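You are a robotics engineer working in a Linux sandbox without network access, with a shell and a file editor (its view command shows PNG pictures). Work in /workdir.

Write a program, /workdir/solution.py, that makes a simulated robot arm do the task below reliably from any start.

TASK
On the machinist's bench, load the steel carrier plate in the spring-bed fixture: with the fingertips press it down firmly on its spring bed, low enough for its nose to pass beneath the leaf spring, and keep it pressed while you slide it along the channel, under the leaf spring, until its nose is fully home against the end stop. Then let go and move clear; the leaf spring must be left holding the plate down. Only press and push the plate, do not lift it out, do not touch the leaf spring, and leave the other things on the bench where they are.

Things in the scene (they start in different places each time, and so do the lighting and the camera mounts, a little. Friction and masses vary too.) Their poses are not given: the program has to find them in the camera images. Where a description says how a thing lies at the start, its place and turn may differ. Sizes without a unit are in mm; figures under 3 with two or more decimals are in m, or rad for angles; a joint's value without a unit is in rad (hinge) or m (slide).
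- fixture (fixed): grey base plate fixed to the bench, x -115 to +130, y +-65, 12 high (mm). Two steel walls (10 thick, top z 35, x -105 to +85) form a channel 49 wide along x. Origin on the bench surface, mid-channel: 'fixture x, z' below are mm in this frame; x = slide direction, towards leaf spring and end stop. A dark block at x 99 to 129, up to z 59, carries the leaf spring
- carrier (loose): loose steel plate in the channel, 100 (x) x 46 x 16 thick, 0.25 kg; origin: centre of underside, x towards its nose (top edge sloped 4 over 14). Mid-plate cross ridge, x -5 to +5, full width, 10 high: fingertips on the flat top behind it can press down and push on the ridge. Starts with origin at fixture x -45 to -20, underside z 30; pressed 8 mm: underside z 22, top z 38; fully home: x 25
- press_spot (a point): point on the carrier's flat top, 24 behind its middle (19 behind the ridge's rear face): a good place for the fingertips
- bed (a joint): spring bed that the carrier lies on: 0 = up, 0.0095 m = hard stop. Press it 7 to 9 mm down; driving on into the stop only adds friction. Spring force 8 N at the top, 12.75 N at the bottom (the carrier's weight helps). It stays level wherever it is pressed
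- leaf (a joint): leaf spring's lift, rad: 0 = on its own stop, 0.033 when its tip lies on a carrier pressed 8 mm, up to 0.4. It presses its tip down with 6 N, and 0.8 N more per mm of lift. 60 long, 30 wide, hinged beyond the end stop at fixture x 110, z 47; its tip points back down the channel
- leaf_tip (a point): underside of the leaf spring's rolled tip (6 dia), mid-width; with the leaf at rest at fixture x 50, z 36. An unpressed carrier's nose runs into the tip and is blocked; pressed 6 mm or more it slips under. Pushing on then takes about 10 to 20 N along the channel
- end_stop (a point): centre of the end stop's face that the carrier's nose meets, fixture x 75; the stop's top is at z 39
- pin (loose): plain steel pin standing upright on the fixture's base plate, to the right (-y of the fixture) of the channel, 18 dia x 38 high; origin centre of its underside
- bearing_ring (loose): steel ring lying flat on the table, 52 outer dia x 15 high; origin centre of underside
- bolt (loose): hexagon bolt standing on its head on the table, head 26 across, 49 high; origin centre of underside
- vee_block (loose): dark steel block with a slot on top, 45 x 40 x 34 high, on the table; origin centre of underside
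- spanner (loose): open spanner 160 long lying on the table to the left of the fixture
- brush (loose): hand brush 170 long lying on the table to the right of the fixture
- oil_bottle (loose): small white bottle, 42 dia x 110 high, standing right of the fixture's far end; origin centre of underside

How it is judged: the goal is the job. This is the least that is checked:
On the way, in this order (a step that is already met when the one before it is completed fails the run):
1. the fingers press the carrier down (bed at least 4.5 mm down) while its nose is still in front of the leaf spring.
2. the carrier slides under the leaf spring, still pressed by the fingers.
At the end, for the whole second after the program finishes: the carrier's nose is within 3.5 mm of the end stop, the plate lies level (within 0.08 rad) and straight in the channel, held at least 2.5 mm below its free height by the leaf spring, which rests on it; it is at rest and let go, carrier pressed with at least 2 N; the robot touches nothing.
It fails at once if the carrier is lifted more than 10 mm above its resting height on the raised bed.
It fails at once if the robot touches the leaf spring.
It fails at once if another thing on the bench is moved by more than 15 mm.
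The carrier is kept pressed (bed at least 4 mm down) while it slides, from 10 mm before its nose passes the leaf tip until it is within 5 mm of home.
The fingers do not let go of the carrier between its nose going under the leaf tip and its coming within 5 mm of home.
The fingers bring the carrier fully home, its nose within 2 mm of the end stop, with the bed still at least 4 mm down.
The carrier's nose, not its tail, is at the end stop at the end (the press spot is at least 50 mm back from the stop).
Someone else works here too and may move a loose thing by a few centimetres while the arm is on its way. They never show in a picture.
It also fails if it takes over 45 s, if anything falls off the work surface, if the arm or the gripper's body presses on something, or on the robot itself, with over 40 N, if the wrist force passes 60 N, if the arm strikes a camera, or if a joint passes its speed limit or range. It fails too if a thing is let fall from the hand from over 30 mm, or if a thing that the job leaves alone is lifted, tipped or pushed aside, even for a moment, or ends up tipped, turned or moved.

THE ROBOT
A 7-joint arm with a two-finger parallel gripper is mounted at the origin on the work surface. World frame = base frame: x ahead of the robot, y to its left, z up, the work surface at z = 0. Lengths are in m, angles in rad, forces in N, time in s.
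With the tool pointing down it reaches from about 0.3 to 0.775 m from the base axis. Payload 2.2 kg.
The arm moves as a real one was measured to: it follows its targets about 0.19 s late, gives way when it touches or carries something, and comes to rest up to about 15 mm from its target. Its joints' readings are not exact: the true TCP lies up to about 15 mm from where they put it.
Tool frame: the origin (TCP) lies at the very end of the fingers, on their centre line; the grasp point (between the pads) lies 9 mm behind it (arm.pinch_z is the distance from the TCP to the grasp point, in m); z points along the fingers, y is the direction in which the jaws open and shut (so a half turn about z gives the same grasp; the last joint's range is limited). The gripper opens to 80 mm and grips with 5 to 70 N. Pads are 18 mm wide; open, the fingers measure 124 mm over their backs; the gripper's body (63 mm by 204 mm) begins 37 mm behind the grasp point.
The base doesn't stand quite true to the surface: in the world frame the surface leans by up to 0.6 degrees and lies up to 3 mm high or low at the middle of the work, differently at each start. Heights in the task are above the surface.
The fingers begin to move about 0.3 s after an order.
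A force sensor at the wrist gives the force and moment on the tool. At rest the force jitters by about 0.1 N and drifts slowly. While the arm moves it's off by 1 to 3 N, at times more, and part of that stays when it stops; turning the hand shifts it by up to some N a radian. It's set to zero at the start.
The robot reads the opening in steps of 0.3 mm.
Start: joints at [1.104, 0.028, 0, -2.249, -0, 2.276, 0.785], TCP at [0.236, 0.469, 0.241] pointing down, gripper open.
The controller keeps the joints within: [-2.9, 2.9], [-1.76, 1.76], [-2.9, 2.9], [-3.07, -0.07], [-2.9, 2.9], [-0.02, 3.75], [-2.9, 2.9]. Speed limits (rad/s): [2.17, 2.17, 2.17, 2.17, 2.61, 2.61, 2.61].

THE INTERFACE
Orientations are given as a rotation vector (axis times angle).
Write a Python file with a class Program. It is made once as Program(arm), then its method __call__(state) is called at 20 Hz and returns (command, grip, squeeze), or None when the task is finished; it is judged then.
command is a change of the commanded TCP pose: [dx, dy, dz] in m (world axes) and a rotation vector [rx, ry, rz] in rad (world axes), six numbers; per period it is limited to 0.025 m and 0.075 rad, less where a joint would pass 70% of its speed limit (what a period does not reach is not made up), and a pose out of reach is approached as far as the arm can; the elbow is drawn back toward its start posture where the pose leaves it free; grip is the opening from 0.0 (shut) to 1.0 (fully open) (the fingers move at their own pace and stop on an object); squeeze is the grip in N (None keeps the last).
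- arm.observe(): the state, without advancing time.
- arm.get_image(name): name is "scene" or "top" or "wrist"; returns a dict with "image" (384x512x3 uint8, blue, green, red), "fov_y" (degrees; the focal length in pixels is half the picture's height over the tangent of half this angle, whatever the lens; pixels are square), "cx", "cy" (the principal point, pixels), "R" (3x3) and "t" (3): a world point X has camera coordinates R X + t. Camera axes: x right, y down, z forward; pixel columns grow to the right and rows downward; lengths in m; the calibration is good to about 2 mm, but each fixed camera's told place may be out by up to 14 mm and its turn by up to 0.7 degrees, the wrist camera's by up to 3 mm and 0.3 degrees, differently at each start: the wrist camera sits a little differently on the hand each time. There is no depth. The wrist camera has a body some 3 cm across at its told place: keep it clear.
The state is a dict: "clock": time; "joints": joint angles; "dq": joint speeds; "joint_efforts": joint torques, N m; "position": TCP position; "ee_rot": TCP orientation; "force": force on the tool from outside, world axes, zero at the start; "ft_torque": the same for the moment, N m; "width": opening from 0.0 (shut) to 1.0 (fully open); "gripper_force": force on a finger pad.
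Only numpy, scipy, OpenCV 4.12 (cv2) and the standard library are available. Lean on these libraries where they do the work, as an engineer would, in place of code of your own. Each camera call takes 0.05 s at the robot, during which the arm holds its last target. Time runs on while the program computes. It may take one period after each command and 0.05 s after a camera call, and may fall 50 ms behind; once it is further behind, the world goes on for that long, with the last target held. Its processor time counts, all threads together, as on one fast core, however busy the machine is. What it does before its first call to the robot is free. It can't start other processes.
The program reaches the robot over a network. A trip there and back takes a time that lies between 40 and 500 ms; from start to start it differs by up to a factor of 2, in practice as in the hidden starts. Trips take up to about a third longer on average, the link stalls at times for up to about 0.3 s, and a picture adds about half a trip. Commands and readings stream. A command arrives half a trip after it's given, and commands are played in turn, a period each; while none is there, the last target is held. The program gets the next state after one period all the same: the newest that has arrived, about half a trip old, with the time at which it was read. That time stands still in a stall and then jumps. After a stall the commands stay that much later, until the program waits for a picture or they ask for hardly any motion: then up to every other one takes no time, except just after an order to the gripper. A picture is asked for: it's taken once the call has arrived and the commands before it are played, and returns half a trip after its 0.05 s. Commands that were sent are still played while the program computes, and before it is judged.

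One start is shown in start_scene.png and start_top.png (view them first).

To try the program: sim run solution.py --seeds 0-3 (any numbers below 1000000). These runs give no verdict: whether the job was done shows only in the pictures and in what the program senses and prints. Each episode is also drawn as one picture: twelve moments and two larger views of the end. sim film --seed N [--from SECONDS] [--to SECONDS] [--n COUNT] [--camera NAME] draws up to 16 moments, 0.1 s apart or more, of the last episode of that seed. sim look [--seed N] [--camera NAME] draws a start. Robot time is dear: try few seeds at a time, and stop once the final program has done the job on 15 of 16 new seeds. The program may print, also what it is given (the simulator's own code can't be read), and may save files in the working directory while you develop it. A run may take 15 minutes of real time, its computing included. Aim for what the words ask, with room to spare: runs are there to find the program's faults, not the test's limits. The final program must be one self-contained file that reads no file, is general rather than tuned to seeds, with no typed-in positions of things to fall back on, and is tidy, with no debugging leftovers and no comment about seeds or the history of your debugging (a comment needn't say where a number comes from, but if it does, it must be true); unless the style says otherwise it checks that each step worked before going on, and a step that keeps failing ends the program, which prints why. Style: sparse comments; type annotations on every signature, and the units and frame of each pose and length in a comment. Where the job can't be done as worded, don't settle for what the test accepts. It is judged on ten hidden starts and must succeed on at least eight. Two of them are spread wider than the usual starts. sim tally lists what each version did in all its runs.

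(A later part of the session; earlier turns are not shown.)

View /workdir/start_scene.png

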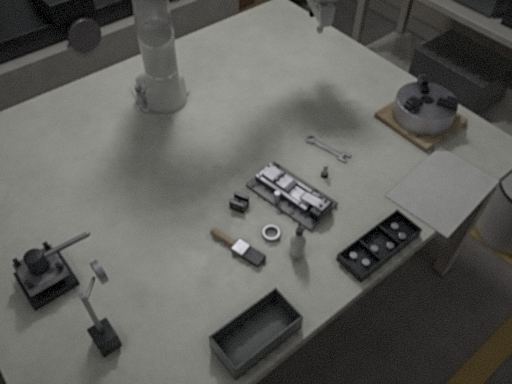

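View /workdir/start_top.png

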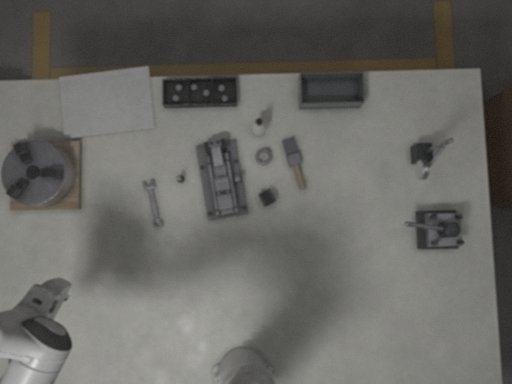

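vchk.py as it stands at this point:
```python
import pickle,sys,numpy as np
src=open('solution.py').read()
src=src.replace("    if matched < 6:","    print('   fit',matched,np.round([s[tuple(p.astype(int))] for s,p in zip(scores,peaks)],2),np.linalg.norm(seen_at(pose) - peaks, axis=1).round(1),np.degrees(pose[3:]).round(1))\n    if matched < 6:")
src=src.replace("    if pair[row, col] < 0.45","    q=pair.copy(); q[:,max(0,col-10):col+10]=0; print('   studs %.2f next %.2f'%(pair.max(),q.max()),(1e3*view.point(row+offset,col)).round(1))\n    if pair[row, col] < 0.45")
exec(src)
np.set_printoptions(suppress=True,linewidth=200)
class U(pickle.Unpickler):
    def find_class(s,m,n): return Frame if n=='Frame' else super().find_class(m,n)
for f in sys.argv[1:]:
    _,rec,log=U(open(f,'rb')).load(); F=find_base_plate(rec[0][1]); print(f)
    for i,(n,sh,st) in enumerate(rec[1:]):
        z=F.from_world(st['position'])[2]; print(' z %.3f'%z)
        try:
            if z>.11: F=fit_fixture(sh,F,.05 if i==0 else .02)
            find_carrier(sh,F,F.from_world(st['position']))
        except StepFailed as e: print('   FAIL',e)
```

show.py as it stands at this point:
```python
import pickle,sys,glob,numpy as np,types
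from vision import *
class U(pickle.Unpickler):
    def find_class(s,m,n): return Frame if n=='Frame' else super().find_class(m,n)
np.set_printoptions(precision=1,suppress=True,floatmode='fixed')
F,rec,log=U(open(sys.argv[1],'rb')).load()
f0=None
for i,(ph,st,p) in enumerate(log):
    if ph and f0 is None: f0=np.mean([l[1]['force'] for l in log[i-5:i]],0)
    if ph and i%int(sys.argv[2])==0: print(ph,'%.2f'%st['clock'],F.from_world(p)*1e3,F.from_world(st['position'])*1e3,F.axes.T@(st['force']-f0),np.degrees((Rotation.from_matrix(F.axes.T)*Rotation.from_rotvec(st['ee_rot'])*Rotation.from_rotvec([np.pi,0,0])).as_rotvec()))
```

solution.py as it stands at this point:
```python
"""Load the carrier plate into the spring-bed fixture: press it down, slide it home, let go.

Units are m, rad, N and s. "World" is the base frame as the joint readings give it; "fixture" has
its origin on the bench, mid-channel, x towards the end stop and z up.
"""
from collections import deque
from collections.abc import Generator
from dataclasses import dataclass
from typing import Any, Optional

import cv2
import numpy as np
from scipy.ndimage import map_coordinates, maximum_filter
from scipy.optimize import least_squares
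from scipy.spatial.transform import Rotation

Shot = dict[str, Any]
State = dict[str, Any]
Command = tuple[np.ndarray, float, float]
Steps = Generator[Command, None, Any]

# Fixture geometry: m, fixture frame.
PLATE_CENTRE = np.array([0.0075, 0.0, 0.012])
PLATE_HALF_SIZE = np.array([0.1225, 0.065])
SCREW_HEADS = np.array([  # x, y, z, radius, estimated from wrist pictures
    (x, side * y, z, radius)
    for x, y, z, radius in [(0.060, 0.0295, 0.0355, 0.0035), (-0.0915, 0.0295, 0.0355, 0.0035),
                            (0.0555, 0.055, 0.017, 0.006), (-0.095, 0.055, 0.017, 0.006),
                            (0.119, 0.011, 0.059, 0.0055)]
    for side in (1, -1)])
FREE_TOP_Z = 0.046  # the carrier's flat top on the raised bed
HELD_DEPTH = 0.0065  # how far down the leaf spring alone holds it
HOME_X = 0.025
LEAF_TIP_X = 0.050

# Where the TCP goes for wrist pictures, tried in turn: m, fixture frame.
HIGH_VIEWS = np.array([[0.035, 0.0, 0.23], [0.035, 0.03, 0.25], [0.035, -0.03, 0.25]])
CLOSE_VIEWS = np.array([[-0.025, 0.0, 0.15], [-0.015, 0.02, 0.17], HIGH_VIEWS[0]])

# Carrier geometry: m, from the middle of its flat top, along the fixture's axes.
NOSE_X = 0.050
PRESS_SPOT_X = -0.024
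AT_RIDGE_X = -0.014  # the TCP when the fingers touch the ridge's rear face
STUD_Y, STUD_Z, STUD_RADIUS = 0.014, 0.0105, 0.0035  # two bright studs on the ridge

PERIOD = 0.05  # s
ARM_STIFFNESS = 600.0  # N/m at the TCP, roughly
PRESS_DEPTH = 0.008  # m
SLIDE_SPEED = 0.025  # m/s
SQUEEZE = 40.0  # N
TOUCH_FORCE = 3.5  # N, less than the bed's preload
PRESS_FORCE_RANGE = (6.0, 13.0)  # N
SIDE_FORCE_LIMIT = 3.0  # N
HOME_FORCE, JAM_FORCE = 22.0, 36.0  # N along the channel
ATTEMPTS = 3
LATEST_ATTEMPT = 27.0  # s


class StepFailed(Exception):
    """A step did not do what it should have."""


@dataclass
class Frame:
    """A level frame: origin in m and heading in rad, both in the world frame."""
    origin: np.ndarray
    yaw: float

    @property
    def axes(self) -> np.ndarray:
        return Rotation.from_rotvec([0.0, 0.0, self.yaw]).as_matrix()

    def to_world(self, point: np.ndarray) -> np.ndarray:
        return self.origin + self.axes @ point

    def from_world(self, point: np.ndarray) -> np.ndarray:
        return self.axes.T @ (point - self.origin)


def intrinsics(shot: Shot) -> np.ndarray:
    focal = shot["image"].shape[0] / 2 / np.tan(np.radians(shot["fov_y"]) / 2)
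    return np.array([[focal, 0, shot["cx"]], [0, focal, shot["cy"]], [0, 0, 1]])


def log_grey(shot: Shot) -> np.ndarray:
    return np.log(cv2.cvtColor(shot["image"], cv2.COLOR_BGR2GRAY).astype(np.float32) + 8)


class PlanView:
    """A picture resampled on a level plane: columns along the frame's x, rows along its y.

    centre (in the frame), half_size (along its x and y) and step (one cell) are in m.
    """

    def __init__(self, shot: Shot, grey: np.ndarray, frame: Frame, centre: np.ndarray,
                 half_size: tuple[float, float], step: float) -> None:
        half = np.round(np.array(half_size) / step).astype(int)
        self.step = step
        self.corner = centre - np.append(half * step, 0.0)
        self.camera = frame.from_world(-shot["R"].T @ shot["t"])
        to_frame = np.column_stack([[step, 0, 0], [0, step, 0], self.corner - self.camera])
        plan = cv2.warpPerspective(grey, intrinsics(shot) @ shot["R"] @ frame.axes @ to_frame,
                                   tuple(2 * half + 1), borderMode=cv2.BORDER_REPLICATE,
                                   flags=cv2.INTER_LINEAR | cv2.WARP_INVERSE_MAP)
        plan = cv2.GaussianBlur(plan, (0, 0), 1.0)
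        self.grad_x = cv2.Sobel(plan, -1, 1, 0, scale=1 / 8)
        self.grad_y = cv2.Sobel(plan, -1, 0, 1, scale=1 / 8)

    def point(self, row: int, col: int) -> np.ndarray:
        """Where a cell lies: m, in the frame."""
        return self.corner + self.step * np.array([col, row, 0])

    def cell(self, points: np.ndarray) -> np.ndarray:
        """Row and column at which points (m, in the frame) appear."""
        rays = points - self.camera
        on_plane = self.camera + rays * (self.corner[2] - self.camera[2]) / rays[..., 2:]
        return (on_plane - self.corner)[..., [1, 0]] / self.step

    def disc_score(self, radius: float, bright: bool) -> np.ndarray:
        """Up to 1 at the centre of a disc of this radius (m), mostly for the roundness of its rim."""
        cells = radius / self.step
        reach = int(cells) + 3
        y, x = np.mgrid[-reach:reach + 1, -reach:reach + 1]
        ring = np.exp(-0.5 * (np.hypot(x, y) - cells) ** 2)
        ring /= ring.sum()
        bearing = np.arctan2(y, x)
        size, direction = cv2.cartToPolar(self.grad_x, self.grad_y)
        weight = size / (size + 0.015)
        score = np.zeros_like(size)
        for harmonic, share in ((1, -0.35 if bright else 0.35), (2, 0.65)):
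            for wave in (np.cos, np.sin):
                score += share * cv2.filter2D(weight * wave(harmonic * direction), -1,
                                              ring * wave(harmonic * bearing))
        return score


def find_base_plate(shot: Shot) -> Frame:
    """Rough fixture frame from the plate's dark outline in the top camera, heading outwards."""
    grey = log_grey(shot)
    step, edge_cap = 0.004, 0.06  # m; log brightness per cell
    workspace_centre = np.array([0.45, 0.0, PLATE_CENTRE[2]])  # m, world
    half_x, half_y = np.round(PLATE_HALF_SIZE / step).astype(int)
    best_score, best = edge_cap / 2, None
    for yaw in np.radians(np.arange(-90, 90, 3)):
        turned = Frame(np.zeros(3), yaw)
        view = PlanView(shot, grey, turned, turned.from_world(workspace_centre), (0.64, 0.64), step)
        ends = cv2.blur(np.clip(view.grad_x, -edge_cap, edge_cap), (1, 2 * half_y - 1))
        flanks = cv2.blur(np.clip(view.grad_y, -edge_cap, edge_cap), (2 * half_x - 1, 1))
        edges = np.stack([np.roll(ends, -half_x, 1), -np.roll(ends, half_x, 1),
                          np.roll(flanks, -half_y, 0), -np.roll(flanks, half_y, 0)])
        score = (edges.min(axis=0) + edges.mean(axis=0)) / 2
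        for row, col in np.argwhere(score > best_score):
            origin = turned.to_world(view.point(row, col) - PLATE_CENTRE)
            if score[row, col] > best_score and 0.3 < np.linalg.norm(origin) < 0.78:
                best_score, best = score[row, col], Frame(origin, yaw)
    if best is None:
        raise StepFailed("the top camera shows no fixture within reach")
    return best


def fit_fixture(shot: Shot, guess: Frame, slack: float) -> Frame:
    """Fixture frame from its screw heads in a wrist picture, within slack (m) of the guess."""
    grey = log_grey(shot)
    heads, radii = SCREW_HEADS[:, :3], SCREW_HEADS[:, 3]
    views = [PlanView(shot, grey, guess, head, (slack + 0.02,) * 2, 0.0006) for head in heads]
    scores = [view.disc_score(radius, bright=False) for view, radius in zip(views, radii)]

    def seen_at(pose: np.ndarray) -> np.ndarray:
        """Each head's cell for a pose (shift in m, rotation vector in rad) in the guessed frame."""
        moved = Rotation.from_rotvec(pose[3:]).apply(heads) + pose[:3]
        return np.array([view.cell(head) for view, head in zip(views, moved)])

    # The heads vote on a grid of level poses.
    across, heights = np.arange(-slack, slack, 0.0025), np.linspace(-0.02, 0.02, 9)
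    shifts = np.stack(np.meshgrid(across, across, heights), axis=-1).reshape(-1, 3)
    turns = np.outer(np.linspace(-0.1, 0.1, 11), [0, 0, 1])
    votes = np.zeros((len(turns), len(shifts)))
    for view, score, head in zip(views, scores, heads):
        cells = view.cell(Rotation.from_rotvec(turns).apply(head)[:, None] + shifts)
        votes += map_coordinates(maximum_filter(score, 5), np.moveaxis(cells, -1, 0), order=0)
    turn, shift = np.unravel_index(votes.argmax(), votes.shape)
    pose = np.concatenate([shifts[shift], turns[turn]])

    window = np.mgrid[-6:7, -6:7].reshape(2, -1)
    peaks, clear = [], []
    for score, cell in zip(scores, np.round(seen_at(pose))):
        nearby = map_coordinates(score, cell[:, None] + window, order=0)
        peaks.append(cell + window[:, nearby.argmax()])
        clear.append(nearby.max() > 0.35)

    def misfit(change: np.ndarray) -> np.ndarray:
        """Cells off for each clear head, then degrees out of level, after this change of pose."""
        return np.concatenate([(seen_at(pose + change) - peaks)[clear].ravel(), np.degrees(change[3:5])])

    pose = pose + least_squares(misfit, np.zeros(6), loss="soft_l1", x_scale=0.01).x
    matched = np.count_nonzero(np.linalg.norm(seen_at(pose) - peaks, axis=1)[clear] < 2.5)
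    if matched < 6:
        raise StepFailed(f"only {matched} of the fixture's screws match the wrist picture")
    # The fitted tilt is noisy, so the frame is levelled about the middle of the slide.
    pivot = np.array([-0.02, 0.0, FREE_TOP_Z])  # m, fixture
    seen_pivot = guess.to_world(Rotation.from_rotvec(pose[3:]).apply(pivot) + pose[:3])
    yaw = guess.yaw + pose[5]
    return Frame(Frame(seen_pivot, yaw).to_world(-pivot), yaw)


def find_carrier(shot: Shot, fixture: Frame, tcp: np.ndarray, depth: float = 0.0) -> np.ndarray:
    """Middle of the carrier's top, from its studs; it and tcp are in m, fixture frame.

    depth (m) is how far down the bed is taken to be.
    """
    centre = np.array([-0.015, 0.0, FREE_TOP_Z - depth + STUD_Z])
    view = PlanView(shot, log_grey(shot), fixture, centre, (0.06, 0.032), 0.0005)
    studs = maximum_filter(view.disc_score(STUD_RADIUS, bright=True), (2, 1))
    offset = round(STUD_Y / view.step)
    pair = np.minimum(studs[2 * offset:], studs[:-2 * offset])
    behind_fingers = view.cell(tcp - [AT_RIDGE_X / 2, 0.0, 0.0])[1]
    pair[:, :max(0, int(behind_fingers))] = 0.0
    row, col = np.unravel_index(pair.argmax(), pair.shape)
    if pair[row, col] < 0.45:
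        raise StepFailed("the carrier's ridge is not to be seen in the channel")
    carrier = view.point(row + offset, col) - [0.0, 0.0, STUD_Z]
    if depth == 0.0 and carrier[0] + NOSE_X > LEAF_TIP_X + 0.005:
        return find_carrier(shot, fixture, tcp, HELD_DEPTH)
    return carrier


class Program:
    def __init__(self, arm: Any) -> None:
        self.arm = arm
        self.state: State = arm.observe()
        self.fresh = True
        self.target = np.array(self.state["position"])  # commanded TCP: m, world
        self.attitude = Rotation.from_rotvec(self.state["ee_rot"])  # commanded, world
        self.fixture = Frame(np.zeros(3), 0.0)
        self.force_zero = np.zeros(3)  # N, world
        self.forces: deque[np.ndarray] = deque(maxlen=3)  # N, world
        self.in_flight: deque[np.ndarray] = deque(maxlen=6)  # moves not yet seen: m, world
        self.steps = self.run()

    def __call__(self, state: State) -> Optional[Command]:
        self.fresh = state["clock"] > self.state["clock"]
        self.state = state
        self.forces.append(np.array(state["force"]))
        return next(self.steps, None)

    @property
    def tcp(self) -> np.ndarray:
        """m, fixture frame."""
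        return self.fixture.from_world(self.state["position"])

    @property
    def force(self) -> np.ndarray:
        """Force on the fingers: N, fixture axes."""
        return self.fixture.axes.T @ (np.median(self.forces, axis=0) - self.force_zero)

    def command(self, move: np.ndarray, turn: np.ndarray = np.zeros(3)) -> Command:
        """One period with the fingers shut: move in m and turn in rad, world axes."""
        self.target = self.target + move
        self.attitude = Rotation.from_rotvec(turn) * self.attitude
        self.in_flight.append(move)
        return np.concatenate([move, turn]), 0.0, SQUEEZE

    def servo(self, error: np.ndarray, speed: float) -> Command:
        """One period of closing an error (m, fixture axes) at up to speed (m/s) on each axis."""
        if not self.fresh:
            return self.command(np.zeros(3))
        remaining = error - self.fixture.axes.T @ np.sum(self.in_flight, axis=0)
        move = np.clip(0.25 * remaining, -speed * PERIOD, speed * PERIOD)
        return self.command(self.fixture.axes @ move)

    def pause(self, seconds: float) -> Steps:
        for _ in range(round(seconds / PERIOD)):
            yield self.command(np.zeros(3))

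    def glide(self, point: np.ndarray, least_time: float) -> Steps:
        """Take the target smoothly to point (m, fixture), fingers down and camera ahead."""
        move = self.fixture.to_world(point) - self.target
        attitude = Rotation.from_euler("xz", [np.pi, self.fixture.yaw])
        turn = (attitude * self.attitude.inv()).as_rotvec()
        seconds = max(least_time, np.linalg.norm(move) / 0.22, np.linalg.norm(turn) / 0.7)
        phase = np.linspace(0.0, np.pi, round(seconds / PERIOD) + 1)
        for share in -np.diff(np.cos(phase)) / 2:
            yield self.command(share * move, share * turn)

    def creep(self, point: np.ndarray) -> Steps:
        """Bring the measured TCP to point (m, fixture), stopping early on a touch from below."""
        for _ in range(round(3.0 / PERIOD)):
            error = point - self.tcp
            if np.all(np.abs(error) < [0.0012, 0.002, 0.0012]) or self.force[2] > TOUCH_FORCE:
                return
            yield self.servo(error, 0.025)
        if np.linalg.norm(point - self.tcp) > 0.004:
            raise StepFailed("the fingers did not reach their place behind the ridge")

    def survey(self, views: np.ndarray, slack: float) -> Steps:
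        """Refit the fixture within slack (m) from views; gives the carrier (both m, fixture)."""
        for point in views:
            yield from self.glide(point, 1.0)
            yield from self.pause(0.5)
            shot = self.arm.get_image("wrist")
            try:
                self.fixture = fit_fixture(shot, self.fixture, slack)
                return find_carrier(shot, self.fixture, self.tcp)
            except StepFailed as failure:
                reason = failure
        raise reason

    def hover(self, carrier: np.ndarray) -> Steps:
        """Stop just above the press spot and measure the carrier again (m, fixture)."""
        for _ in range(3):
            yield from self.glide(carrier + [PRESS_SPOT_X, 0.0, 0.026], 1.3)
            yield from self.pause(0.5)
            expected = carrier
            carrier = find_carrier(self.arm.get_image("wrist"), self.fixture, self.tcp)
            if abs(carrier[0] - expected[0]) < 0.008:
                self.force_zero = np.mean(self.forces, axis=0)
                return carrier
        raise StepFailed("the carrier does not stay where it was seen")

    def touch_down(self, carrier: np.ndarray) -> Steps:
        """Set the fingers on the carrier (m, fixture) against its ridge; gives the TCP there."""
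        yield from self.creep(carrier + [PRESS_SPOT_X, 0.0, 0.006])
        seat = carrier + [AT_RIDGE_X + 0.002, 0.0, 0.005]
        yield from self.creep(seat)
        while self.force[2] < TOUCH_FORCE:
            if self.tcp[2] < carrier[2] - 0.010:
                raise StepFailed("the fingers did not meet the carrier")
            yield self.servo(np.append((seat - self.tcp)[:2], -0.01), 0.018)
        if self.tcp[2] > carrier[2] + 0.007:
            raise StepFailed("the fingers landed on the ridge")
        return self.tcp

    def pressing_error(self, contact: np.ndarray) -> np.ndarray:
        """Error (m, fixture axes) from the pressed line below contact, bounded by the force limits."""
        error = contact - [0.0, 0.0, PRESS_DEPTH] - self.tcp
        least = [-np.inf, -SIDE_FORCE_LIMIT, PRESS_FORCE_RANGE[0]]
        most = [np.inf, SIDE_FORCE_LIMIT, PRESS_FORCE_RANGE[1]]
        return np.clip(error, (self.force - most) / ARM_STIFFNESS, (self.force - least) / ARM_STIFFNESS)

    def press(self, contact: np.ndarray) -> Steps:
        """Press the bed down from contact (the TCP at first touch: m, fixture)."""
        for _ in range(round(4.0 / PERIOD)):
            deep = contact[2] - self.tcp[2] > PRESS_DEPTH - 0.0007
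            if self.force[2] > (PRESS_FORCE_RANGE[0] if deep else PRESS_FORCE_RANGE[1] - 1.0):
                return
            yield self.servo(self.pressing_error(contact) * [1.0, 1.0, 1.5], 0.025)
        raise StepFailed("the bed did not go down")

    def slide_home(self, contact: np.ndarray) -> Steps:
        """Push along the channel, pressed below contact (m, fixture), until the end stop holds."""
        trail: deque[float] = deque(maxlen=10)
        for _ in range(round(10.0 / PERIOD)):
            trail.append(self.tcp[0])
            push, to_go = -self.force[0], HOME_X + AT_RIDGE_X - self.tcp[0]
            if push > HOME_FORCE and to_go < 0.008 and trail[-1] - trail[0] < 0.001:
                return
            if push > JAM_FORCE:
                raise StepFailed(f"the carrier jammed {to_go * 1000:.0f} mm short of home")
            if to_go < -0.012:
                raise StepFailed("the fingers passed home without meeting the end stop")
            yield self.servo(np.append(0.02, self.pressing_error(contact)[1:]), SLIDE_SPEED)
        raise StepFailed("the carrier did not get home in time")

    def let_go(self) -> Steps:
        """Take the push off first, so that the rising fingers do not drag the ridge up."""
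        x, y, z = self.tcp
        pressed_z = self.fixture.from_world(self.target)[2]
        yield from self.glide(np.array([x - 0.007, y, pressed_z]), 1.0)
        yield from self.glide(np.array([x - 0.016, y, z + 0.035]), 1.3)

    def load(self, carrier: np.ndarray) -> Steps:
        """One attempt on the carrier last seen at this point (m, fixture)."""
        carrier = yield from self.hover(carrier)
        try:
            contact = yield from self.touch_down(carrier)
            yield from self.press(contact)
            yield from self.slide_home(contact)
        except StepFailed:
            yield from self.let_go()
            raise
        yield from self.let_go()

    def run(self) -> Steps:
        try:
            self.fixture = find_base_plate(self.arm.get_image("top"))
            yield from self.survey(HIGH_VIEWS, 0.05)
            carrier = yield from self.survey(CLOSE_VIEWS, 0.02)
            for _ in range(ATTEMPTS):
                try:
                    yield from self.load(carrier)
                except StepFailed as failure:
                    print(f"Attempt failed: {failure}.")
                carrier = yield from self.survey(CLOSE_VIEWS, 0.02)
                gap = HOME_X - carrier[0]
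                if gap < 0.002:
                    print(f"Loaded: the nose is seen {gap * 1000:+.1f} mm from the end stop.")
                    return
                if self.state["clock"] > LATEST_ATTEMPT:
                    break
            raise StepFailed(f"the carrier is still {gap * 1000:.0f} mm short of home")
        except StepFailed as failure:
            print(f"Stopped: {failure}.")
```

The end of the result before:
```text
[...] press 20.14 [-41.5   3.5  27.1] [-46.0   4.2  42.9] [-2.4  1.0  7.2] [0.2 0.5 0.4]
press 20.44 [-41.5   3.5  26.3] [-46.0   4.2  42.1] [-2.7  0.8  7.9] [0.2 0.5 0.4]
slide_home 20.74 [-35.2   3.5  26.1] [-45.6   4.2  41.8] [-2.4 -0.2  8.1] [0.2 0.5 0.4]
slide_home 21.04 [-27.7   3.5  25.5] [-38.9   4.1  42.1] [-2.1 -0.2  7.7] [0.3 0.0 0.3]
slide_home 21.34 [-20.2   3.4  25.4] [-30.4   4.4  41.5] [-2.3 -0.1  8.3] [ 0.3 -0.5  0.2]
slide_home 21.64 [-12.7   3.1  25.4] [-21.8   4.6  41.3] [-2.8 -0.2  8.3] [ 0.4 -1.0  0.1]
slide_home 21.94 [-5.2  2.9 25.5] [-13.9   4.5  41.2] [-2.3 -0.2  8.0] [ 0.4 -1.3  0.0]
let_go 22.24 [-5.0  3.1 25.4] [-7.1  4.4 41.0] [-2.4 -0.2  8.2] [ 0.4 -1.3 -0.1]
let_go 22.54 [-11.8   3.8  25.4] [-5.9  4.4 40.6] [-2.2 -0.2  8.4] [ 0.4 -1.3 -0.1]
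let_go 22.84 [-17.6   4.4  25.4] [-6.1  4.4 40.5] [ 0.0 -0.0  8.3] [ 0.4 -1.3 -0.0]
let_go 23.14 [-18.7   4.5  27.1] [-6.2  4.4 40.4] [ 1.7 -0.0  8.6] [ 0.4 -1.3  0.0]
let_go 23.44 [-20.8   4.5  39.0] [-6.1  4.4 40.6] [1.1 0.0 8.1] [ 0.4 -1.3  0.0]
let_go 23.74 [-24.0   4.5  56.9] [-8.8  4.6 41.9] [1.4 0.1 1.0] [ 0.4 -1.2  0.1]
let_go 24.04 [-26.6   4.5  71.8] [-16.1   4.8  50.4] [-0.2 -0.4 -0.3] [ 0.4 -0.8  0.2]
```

```bash
cd /workdir; cat > v2.py <<'E'
import pickle,sys,glob,numpy as np,cv2
from solution import *
class U(pickle.Unpickler):
    def find_class(s,m,n): return Frame if n=='Frame' else super().find_class(m,n)
_,rec,log=U(open('data/r_20515969.pkl','rb')).load()
cv2.imwrite('m.png',cv2.resize(np.hstack([rec[k][1]['image'][:330,130:390] for k in(2,3)]),None,fx=3,fy=3,interpolation=cv2.INTER_CUBIC))
E
python3 v2.py
```

View /workdir/m.png

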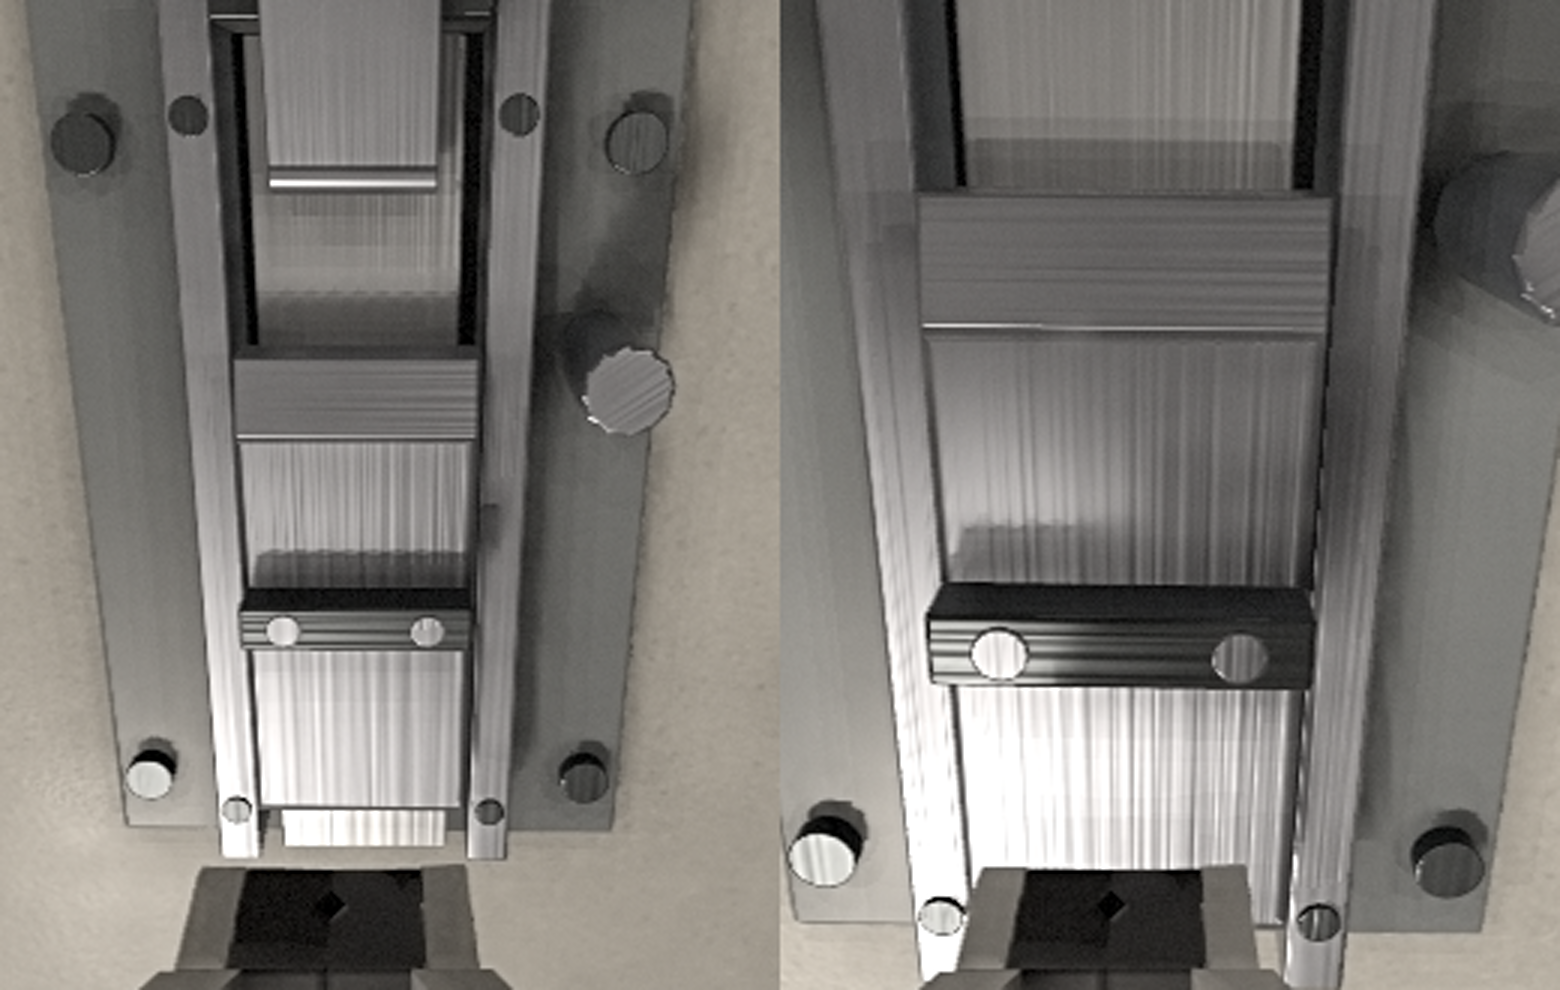

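```bash
cd /workdir; cat > ev.py <<'E'
import pickle,sys,glob,numpy as np,cv2
from solution import *
np.set_printoptions(precision=2,suppress=True,linewidth=200)
class U(pickle.Unpickler):
    def find_class(s,m,n): return Frame if n=='Frame' else super().find_class(m,n)
D=[]
for f in glob.glob('data/p1*')+glob.glob('data/r_*')+glob.glob('old/r_*'):
    rec=U(open(f,'rb')).load()[1]; F=find_base_plate(rec[0][1])
    for i,(n,sh,st) in enumerate(rec[1:]):
        if F.from_world(st['position'])[2]>.11: F=fit_fixture(sh,F,.05 if i==0 else .02)
        D.append((sh,F,F.from_world(st['position'])))
def sc(sh,F,tcp,step,mf,mix,edge,r=STUD_RADIUS):
    view=PlanView(sh,log_grey(sh),F,np.array([-.015,0,.0565]),(.06,.032),step)
    st=maximum_filter(view.disc_score(r,True),mf); o=round(STUD_Y/step)
    a,b=st[2*o:],st[:-2*o]; pair=mix*np.minimum(a,b)+(1-mix)*(a+b)/2
    if edge:
        e=cv2.blur(-view.grad_x/(np.hypot(view.grad_x,view.grad_y)+.015),(1,2*o+1))
        e=np.roll(maximum_filter(e,(1,3)),round(.0055/step),1)[o:-o]
        pair=(1-edge)*pair+edge*e
    pair[:,:max(0,int(view.cell(tcp+[.007,0,0])[1]))]=0
    row,col=np.unravel_index(pair.argmax(),pair.shape); q=pair.copy(); k=int(.005/step); q[:,max(0,col-k):col+k]=0
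    return pair.max(),q.max()
print(len(D))
for v in[(.0005,(2,1),1,0),(.0005,(3,1),1,0),(.0005,(3,2),1,0),(.0007,(2,1),1,0),(.0007,(3,1),1,0),(.0005,(3,1),.5,0),(.0005,(3,1),.5,.25),(.0005,(3,1),1,.25),(.0007,(3,1),1,.25),(.0005,(3,1),.5,0,.0038),(.0005,(3,1),.5,0,.0033)]:
    S=np.array([sc(*d,*v) for d in D]); print(v,np.sort(S[:,0])[:5],np.median(S[:,0]).round(2),np.sort(S[:,1])[-4:],(S[:,0]-S[:,1]).min().round(2))
E
python3 ev.py
```

```text
49
(0.0005, (2, 1), 1, 0) [0.41 0.43 0.45 0.59 0.63] 0.8 [0.32 0.32 0.32 0.34] 0.12
(0.0005, (3, 1), 1, 0) [0.41 0.43 0.45 0.59 0.63] 0.8 [0.32 0.32 0.33 0.34] 0.1
(0.0005, (3, 2), 1, 0) [0.41 0.43 0.45 0.59 0.63] 0.81 [0.32 0.32 0.33 0.34] 0.1
(0.0007, (2, 1), 1, 0) [0.49 0.51 0.52 0.62 0.64] 0.76 [0.32 0.32 0.32 0.34] 0.24
(0.0007, (3, 1), 1, 0) [0.49 0.51 0.52 0.62 0.64] 0.76 [0.32 0.33 0.34 0.36] 0.24
(0.0005, (3, 1), 0.5, 0) [0.5  0.51 0.53 0.61 0.65] 0.81 [0.33 0.33 0.34 0.34] 0.19
(0.0005, (3, 1), 0.5, 0.25) [0.59 0.61 0.62 0.62 0.69] 0.82 [0.43 0.45 0.45 0.45] 0.25
(0.0005, (3, 1), 1, 0.25) [0.54 0.56 0.57 0.58 0.67] 0.82 [0.43 0.44 0.45 0.45] 0.19
(0.0007, (3, 1), 1, 0.25) [0.56 0.6  0.62 0.62 0.69] 0.8 [0.44 0.44 0.45 0.47] 0.16
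(0.0005, (3, 1), 0.5, 0, 0.0038) [0.41 0.42 0.42 0.46 0.51] 0.74 [0.31 0.32 0.34 0.36] 0.12
(0.0005, (3, 1), 0.5, 0, 0.0033) [0.59 0.61 0.62 0.7  0.72] 0.84 [0.33 0.33 0.33 0.33] 0.28
```

```bash
cd /workdir; sed -i 's/^for v in.*/for v in[(s,(3,1),m,0,r) for s in(.0005,.0006,.0007) for m in(1,.5) for r in(.0033,.0031,.0029)]:/' ev.py; python3 ev.py
```

```text
49
(0.0005, (3, 1), 1, 0, 0.0033) [0.52 0.54 0.56 0.68 0.7 ] 0.83 [0.32 0.32 0.32 0.33] 0.21
(0.0005, (3, 1), 1, 0, 0.0031) [0.62 0.64 0.65 0.68 0.69] 0.83 [0.33 0.33 0.33 0.34] 0.31
(0.0005, (3, 1), 1, 0, 0.0029) [0.59 0.65 0.67 0.69 0.72] 0.81 [0.33 0.34 0.34 0.36] 0.35
(0.0005, (3, 1), 0.5, 0, 0.0033) [0.59 0.61 0.62 0.7  0.72] 0.84 [0.33 0.33 0.33 0.33] 0.28
(0.0005, (3, 1), 0.5, 0, 0.0031) [0.67 0.68 0.69 0.71 0.71] 0.83 [0.33 0.33 0.34 0.35] 0.35
(0.0005, (3, 1), 0.5, 0, 0.0029) [0.62 0.67 0.68 0.71 0.74] 0.82 [0.34 0.34 0.34 0.37] 0.37
(0.0006, (3, 1), 1, 0, 0.0033) [0.59 0.59 0.6  0.68 0.69] 0.81 [0.33 0.34 0.36 0.38] 0.28
(0.0006, (3, 1), 1, 0, 0.0031) [0.67 0.67 0.67 0.67 0.69] 0.82 [0.33 0.33 0.37 0.4 ] 0.34
(0.0006, (3, 1), 1, 0, 0.0029) [0.64 0.64 0.7  0.72 0.73] 0.82 [0.33 0.34 0.37 0.42] 0.3
(0.0006, (3, 1), 0.5, 0, 0.0033) [0.63 0.64 0.65 0.7  0.7 ] 0.81 [0.34 0.35 0.37 0.39] 0.33
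(0.0006, (3, 1), 0.5, 0, 0.0031) [0.69 0.7  0.7  0.71 0.71] 0.83 [0.34 0.34 0.37 0.41] 0.36
(0.0006, (3, 1), 0.5, 0, 0.0029) [0.66 0.66 0.72 0.74 0.75] 0.82 [0.34 0.34 0.37 0.42] 0.33
(0.0007, (3, 1), 1, 0, 0.0033) [0.57 0.58 0.59 0.68 0.68] 0.8 [0.33 0.34 0.34 0.36] 0.29
(0.0007, (3, 1), 1, 0, 0.0031) [0.63 0.64 0.65 0.68 0.7 ] 0.81 [0.34 0.35 0.35 0.35] 0.34
(0.0007, (3, 1), 1, 0, 0.0029) [0.64 0.68 0.69 0.69 0.7 ] 0.82 [0.34 0.34 0.37 0.37] 0.37
(0.0007, (3, 1), 0.5, 0, 0.0033) [0.61 0.63 0.64 0.7  0.7 ] 0.8 [0.35 0.35 0.35 0.36] 0.31
(0.0007, (3, 1), 0.5, 0, 0.0031) [0.67 0.67 0.69 0.69 0.71] 0.82 [0.35 0.35 0.35 0.37] 0.36
(0.0007, (3, 1), 0.5, 0, 0.0029) [0.67 0.7  0.71 0.71 0.72] 0.82 [0.36 0.36 0.37 0.38] 0.38
```

```bash
cd /workdir; cat > ev2.py <<'E'
exec(open('ev.py').read().split('def sc(')[0])
D=[d for d in D if d[2][2]>.11]; obs=[]
best={}
for cls,rs in((0,(2.7,3,3.25,3.5)),(1,(2.7,3,3.25,3.5)),(2,(5,5.3,5.6,6,6.4)),(3,(5,5.3,5.6,6,6.4)),(4,(4.7,5,5.25,5.5))):
    out=[]
    for r in rs:
        S=[]
        for j,(sh,F,t) in enumerate(D):
            if cls==4 and t[2]<.2: continue
            for h in(2*cls,2*cls+1):
                v=PlanView(sh,log_grey(sh),F,SCREW_HEADS[h,:3],(.012,.012),.0006); s=v.disc_score(r/1e3,False)[14:27,14:27]; a,b=np.unravel_index(s.argmax(),s.shape)
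                S.append((s.max(),j,h,*v.point(a+14,b+14)))
        S=np.array(S); out.append((S[:,0].mean(),S)); print(cls,r,S[:,0].mean().round(2),np.percentile(S[:,0],10).round(2))
    obs.append(max(out,key=lambda o:o[0])[1])
O=np.vstack(obs); O=O[O[:,0]>.45]; J=O[:,1].astype(int); H=O[:,2].astype(int)
Rc=np.array([d[0]['R']@d[1].axes for d in D]); tc=np.array([d[0]['R']@d[1].origin+d[0]['t'] for d in D])
pr=lambda X:(lambda c:c[:,:2]/c[:,2:])(np.einsum('nij,nj->ni',Rc[J],X)+tc[J]); uv=pr(O[:,3:])
def res(p,usek):
    M=SCREW_HEADS[::2,:3].copy(); M[2:]+=p[1:10].reshape(3,3)/1e3
    X=M[H//2]*np.c_[np.ones(len(H)),1-2*(H%2),np.ones(len(H))]; P=p[10:].reshape(-1,6)/1e3
    q=pr(Rotation.from_rotvec(P[J,3:]).apply(X)+P[J,:3]); q=q*(1+usek*p[0]/100*(q**2).sum(1,keepdims=True))
    return np.r_[(q-uv).ravel()*344,np.degrees(P[:,3:5]).ravel()*.2,p[:10]*.01]
for k in(0,1):
    r=least_squares(res,np.zeros(10+6*len(D)),loss='soft_l1',f_scale=.5,args=(k,)); print(k,r.cost,r.x[0],r.x[1:10].reshape(3,3),np.median(abs(r.fun[:2*len(J)])),r.x[10:].reshape(-1,6).mean(0))
E
python3 ev2.py
```

```text
0 2.7 0.72 0.63
0 3 0.78 0.7
0 3.25 0.78 0.72
0 3.5 0.75 0.69
1 2.7 0.62 0.41
1 3 0.67 0.47
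1 3.25 0.7 0.53
1 3.5 0.7 0.53
2 5 0.43 0.35
2 5.3 0.46 0.37
2 5.6 0.49 0.38
2 6 0.56 0.41
2 6.4 0.61 0.45
3 5 0.46 0.34
3 5.3 0.49 0.37
3 5.6 0.5 0.41
3 6 0.51 0.43
3 6.4 0.57 0.45
4 4.7 0.78 0.73
4 5 0.82 0.78
4 5.25 0.82 0.78
4 5.5 0.81 0.78
0 41.365630603416 0.0 [[-0.6   0.17 -3.67]
 [-0.44 -0.1  -1.66]
 [-0.72 -0.11  2.23]] 0.1988712179634617 [  1.05  -0.68   1.66 -15.5  -21.4    0.11]
1 41.10284854612756 -2.9926173642235057 [[-0.5   0.14 -3.34]
 [-1.27  0.14 -2.74]
 [-0.47 -0.21  5.35]] 0.1997881882281104 [  1.39  -0.69   2.45 -15.68 -22.26   0.08]
```

```bash
cd /workdir; python3 - <<'E'
s=open('solution.py').read()
def rep(a,b):
    global s
    assert s.count(a)==1,a
    s=s.replace(a,b)
rep('''[(0.060, 0.0295, 0.0355, 0.0035), (-0.0915, 0.0295, 0.0355, 0.0035),
                            (0.0555, 0.055, 0.017, 0.006), (-0.095, 0.055, 0.017, 0.006),
                            (0.119, 0.011, 0.059, 0.0055)]''','''[(0.060, 0.0295, 0.0355, 0.0032), (-0.0915, 0.0295, 0.0355, 0.0032),
                            (0.055, 0.055, 0.014, 0.0065), (-0.0955, 0.055, 0.015, 0.0065),
                            (0.1185, 0.011, 0.061, 0.005)]''')
rep('0.014, 0.0105, 0.0035','0.014, 0.0105, 0.003')
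rep('bright=True), (2, 1))','bright=True), (3, 1))')
rep('''    pair = np.minimum(studs[2 * offset:], studs[:-2 * offset])
''','''    left, right = studs[2 * offset:], studs[:-2 * offset]
    pair = (left + right + 2 * np.minimum(left, right)) / 4
''')
rep('''        """Cells off for each clear head, then degrees out of level, after this change of pose."""
        return np.concatenate([(seen_at(pose + change) - peaks)[clear].ravel(), np.degrees(change[3:5])])
''','''        """Cells off for each clear head, then a weak pull towards level, for a change of pose."""
        return np.concatenate([(seen_at(pose + change) - peaks)[clear].ravel(), 30 * change[3:5]])
''')
rep('[clear] < 2.5)','[clear] < 3.0)')
rep('''        for _ in range(3):
            yield from self.glide(carrier + [PRESS_SPOT_X, 0.0, 0.026], 1.3)
            yield from self.pause(0.5)
            expected = carrier
            carrier = find_carrier(self.arm.get_image("wrist"), self.fixture, self.tcp)
            if abs(carrier[0] - expected[0]) < 0.008:
                self.force_zero = np.mean(self.forces, axis=0)
                return carrier
        raise StepFailed("the carrier does not stay where it was seen")
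''','''        for offset in HOVER_VIEWS:
            yield from self.glide(carrier + offset, 1.3)
            yield from self.pause(0.5)
            expected = carrier
            try:
                carrier = find_carrier(self.arm.get_image("wrist"), self.fixture, self.tcp)
            except StepFailed:
                continue
            if abs(carrier[0] - expected[0]) < 0.008:
                self.force_zero = np.mean(self.forces, axis=0)
                return carrier
        raise StepFailed("the carrier is not where it was seen from above")
''')
rep('''two bright studs on the ridge
''','''two bright studs on the ridge
HOVER_VIEWS = np.array([[PRESS_SPOT_X, 0.0, 0.026], [-0.05, 0.0, 0.04], [PRESS_SPOT_X, 0.0, 0.03]])  # TCP
''')
rep('''        yield from self.creep(carrier + [PRESS_SPOT_X, 0.0, 0.006])
''','''        if self.tcp[0] < carrier[0] + PRESS_SPOT_X - 0.01:
            yield from self.glide(carrier + HOVER_VIEWS[0], 1.0)
        yield from self.creep(carrier + [PRESS_SPOT_X, 0.0, 0.006])
''')
s=s.replace('''        if self.tcp[0] < carrier[0] + PRESS_SPOT_X - 0.01:
            yield from self.glide(carrier + HOVER_VIEWS[0], 1.0)
''','')
rep('range(round(3.0 / PERIOD))','range(round(3.5 / PERIOD))')
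open('solution.py','w').write(s)
E
python3 vchk.py old/r_* data/r_* | grep -E "fit|FAIL|z 0.07" -A0 | grep -E "fit|FAIL"; mv data/r_* old
cat solution.py devtail.py inj1.py > d1.py; sim run d1.py --seeds 10; python3 show.py $(ls -tr data/r_* | head -1) 6 | tail -42
```

```text
   fit 9 [0.77 0.81 0.72 0.89 0.53 0.59 0.6  0.62 0.85 0.87] [1.  0.3 0.2 0.4 3.1 0.5 1.  0.3 0.2 0.3] [-0.9 -0.8 -0.1]
   fit 10 [0.77 0.81 0.53 0.84 0.46 0.66 0.65 0.62 0.83 0.86] [1.1 0.2 0.8 1.4 2.5 0.4 1.3 0.4 0.2 0.3] [-0.9 -0.4 -0. ]
   fit 10 [0.75 0.75 0.79 0.7  0.73 0.43 0.68 0.45 0.81 0.82] [0.6 0.3 0.3 1.  0.3 1.6 0.6 2.8 0.5 0.6] [-0.3 -1.5  3.6]
   fit 10 [0.73 0.71 0.79 0.7  0.76 0.46 0.72 0.46 0.85 0.84] [0.4 0.3 1.  0.2 0.3 0.8 0.7 0.4 0.2 0.4] [-1.1 -1.4 -0.1]
   fit 10 [0.78 0.82 0.76 0.74 0.66 0.71 0.7  0.74 0.75 0.77] [0.9 0.3 0.8 0.6 0.5 0.4 0.2 0.5 0.4 0.3] [-0.5 -1.4 -0.2]
   fit 8 [0.82 0.78 0.76 0.76 0.62 0.74 0.67 0.71 0.09 0.05] [0.6 0.3 0.9 0.7 0.4 2.2 0.8 0.2 5.  0.9] [-0.2 -1.2  0.3]
   fit 8 [0.83 0.73 0.82 0.84 0.69 0.65 0.7  0.7  0.02 0.05] [0.1 1.1 1.3 0.8 1.  2.  0.7 0.5 2.4 5.5] [ 0.2 -1.3 -0. ]
   fit 8 [0.82 0.78 0.84 0.84 0.63 0.62 0.75 0.71 0.05 0.09] [0.2 0.1 0.7 0.6 0.9 0.6 0.6 0.4 3.7 7.3] [-0.1 -1.4  0. ]
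   fit 9 [0.88 0.86 0.58 0.65 0.77 0.8  0.41 0.42 0.88 0.88] [0.4 0.7 1.7 1.4 0.4 0.7 4.  0.4 0.4 0.5] [-1.3 -1.7 -0.8]
   fit 8 [0.86 0.83 0.63 0.57 0.81 0.69 0.5  0.43 0.17 0.04] [0.2 0.4 1.1 0.6 0.3 0.8 0.4 0.4 9.3 6.4] [ 0.1 -0.6  0.3]
   fit 8 [0.87 0.81 0.57 0.58 0.82 0.7  0.5  0.46 0.03 0.03] [ 0.6  0.4  0.9  0.6  0.1  0.3  0.9  0.6 10.1  4.8] [-0.3 -1.1 -0. ]
   fit 10 [0.87 0.88 0.9  0.83 0.63 0.75 0.66 0.56 0.89 0.87] [0.4 0.4 1.5 0.5 0.5 0.1 0.2 0.5 0.4 0.5] [-0.9 -0.8  1.9]
   fit 8 [0.75 0.83 0.79 0.75 0.64 0.75 0.59 0.48 0.12 0.07] [0.2 0.3 1.  0.5 0.3 0.3 0.5 0.2 7.5 6.3] [-0.5 -0.9  0.3]
   fit 8 [0.81 0.85 0.87 0.79 0.59 0.74 0.67 0.51 0.05 0.02] [0.2 0.2 1.3 0.6 0.2 0.1 0.3 0.3 1.1 5.9] [-0.7 -1.3  0. ]
   fit 9 [0.79 0.79 0.24 0.52 0.55 0.5  0.55 0.51 0.79 0.77] [0.3 0.1 2.4 1.6 0.3 0.4 1.  0.3 0.3 0.3] [-1.2 -0.7  1.3]
   fit 8 [0.7  0.81 0.74 0.79 0.55 0.53 0.65 0.53 0.18 0.03] [0.3 0.1 0.7 0.5 0.8 0.4 0.1 0.2 7.8 4.8] [-1.  -0.1  0.1]
   fit 7 [0.79 0.82 0.84 0.85 0.62 0.52 0.63 0.52 0.06 0.04] [0.9 0.5 0.6 0.5 3.8 0.5 0.5 0.3 6.6 8.3] [-1.4  0.5 -0. ]
   fit 7 [0.82 0.79 0.81 0.85 0.57 0.46 0.67 0.47 0.12 0.24] [0.9 0.8 0.4 0.5 4.7 1.8 0.7 0.3 6.3 8.4] [-1.6  0.3 -0.1]
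   fit 9 [0.78 0.75 0.3  0.71 0.72 0.49 0.44 0.55 0.77 0.79] [0.3 0.4 0.5 1.  0.5 1.7 0.1 0.8 0.6 0.8] [-0.9 -1.5  1.4]
   fit 7 [0.8  0.75 0.28 0.7  0.66 0.46 0.48 0.5  0.2  0.05] [0.1 0.4 1.6 0.3 0.6 2.6 0.3 0.8 7.3 4.1] [-1.5 -1.4  0.3]
   fit 7 [0.8  0.72 0.28 0.68 0.71 0.46 0.48 0.57 0.03 0.18] [0.8 0.3 0.8 1.3 0.7 1.9 1.4 1.2 8.9 9.7] [-2.9 -1.7  0. ]
   fit 7 [0.81 0.74 0.29 0.66 0.7  0.43 0.47 0.52 0.01 0.23] [ 0.7  0.7  1.6  0.7  0.6  1.8  0.1  1.1  4.2 11.8] [-1.1 -1.4 -0.1]
   fit 6 [0.8  0.72 0.27 0.74 0.69 0.45 0.47 0.54 0.01 0.09] [0.5 0.6 1.1 0.6 0.3 3.1 0.5 0.5 7.5 7. ] [-1.1 -0.9 -0.1]
   fit 10 [0.73 0.8  0.58 0.74 0.58 0.51 0.55 0.55 0.83 0.83] [0.2 0.4 0.9 0.6 0.9 0.3 0.2 0.5 0.4 0.8] [-1.1 -1.4  0.5]
   fit 8 [0.82 0.76 0.65 0.7  0.57 0.6  0.59 0.53 0.15 0.01] [0.2 0.2 0.5 0.4 0.8 0.4 0.1 0.2 7.3 2.3] [-0.6 -2.   0.2]
   fit 8 [0.83 0.77 0.84 0.78 0.61 0.57 0.66 0.51 0.08 0.02] [0.8 0.8 0.8 2.  0.4 0.5 1.  1.8 5.2 0.8] [ 0.6 -2.6 -0. ]
seed 10: ran (32.4 s, 1.58 s of it while the program computed)
  peaks (forces smoothed over 0.04 s; joint_speed as a share of its limit): {'wrist_N': 28.89, 'joint_speed': 0.23}
  printed:
    Attempt failed: INJECTED abort at the leaf.
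    Loaded: the nose is seen -0.0 mm from the end stop.
    20802773
seed 10 drawn, picture: /workdir/pics/film_16_10.png
1 run
press 12.95 [-42.1   4.4  25.5] [-45.9   3.6  41.5] [-1.6  0.0  7.4] [0.1 0.4 0.5]
press 13.25 [-42.1   4.4  24.9] [-45.9   3.6  40.7] [-1.8 -0.1  7.6] [0.1 0.4 0.5]
slide_home 13.55 [-34.6   4.3  24.6] [-45.2   3.6  40.5] [-2.1 -0.1  8.0] [0.1 0.4 0.5]
slide_home 13.85 [-27.1   4.2  24.1] [-37.9   3.8  40.6] [-1.7 -0.4  7.4] [ 0.2 -0.1  0.5]
slide_home 14.15 [-19.6   4.0  24.0] [-29.3   3.9  40.1] [-2.0 -0.2  7.6] [ 0.2 -0.6  0.4]
slide_home 14.45 [-12.1   3.7  24.0] [-20.8   3.9  39.9] [-2.4 -0.5  7.9] [ 0.3 -1.2  0.3]
slide_home 14.75 [-4.6  3.6 24.1] [-13.1   3.8  39.9] [-2.5 -0.0  7.9] [ 0.3 -1.3  0.3]
let_go 15.05 [-6.6  3.6 24.1] [-6.8  3.6 39.6] [-2.0 -0.1  7.9] [ 0.3 -1.3  0.2]
let_go 15.35 [-13.5   3.7  24.1] [-6.3  3.7 39.3] [-1.9 -0.4  8.1] [ 0.3 -1.3  0.2]
let_go 15.65 [-18.5   3.8  24.1] [-6.5  3.7 39.2] [ 1.4 -0.3  7.9] [ 0.2 -1.3  0.3]
let_go 15.95 [-19.4   3.8  27.0] [-6.5  3.7 39.1] [ 2.4 -0.3  7.8] [ 0.2 -1.3  0.3]
let_go 16.25 [-21.8   3.8  40.5] [-6.6  3.7 39.5] [ 2.6 -0.3  5.1] [ 0.2 -1.3  0.4]
let_go 16.55 [-25.0   3.8  58.5] [-10.7   4.3  41.1] [1.0 0.0 0.3] [ 0.3 -1.1  0.4]
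let_go 16.85 [-27.4   3.8  72.0] [-17.2   5.0  52.0] [-0.2 -0.1  0.2] [ 0.3 -0.8  0.6]
touch_down 21.02 [-16.6   3.1  61.5] [-24.7   0.6  66.6] [ 0.0 -0.1 -0.1] [0.1 0.8 0.3]
touch_down 21.32 [-14.6   4.3  54.0] [-23.4   1.8  65.3] [ 0.3 -0.2  0.2] [0.1 0.8 0.4]
touch_down 21.62 [-13.4   5.2  46.5] [-21.5   2.8  57.6] [-0.1  0.0 -0.0] [0.1 0.8 0.5]
touch_down 21.92 [-13.1   5.6  42.7] [-20.3   3.3  49.8] [ 0.4 -0.3 -0.1] [0.1 0.8 0.5]
touch_down 22.22 [-13.2   5.9  41.5] [-19.6   3.7  45.9] [ 0.2 -0.3 -0.3] [0.1 0.9 0.5]
touch_down 22.52 [-10.9   6.0  40.4] [-19.5   3.9  45.0] [ 0.3 -0.3 -0.0] [0.1 0.9 0.6]
touch_down 22.82 [-4.7  5.9 39.5] [-16.9   4.3  44.6] [-0.1 -0.1 -0.4] [0.2 0.7 0.6]
touch_down 23.12 [-3.0  5.1 39.1] [-10.7   5.4  43.3] [ 0.3 -0.3 -0.3] [0.2 0.4 0.6]
touch_down 23.42 [-2.5  4.3 37.7] [-8.5  5.3 42.3] [ 0.1 -0.1 -0.1] [0.2 0.3 0.5]
touch_down 23.72 [-2.3  4.1 32.3] [-8.2  4.5 41.2] [0.2 0.4 0.2] [0.2 0.4 0.5]
press 24.02 [-2.3  4.1 25.9] [-8.1  4.5 40.2] [-1.7 -0.0  4.3] [0.2 0.4 0.5]
press 24.32 [-2.2  4.0 18.9] [-8.2  4.5 39.9] [-2.2 -0.1  8.1] [0.2 0.4 0.5]
press 24.62 [-2.4  4.0 13.6] [-7.6  4.5 38.2] [-3.3 -0.5 13.1] [0.2 0.4 0.5]
slide_home 24.92 [ 5.1  4.0 14.4] [-6.0  4.6 38.2] [-3.0 -0.3 11.3] [0.2 0.2 0.4]
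slide_home 25.22 [12.6  4.1 15.7] [-1.5  4.5 38.2] [-8.5 -0.6 15.8] [ 0.3 -0.1  0.4]
slide_home 25.52 [20.1  4.1 15.1] [ 2.0  4.4 38.3] [-6.3 -1.1 12.4] [ 0.3 -0.3  0.3]
slide_home 25.82 [27.6  4.4 16.0] [11.0  4.1 38.3] [-8.6 -1.4 12.3] [ 0.3 -0.5  0.2]
slide_home 26.12 [35.1  4.8 17.8] [11.3  4.0 38.4] [-12.5  -1.6  14.2] [0.2 0.5 0.2]
slide_home 26.42 [42.6  5.2 19.5] [11.5  3.8 38.4] [-16.1  -1.9  15.3] [0.0 1.5 0.1]
slide_home 26.72 [50.1  5.8 21.4] [11.9  3.6 38.6] [-19.7  -2.4  14.7] [-0.1  2.4  0.1]
let_go 27.02 [51.2  6.0 22.7] [12.0  3.4 38.8] [-24.2  -3.1  14.9] [-0.2  3.4  0.1]
let_go 27.32 [33.2  5.0 22.7] [11.9  3.4 38.8] [-22.7  -2.9  15.7] [-0.2  3.7  0.1]
let_go 27.62 [12.1  3.9 22.7] [11.5  3.4 38.5] [-12.7  -1.6  15.1] [-0.2  3.3  0.1]
let_go 27.92 [ 4.9  3.5 22.9] [11.2  3.9 38.2] [-2.9 -0.3 11.7] [0.2 0.9 0.2]
let_go 28.22 [ 3.4  3.5 31.3] [11.1  4.0 38.3] [-0.9 -0.0  9.6] [0.3 0.1 0.2]
let_go 28.52 [ 0.5  3.5 48.2] [11.0  4.0 38.6] [2.5 0.4 2.0] [0.3 0.1 0.2]
let_go 28.82 [-2.5  3.5 65.2] [ 7.2  3.6 43.8] [ 0.2 -0.2 -0.6] [0.3 0.0 0.2]
let_go 29.12 [-4.0  3.5 73.6] [ 5.6  4.0 60.0] [ 0.4 -0.6 -0.6] [ 0.5 -0.8  0.3]
```

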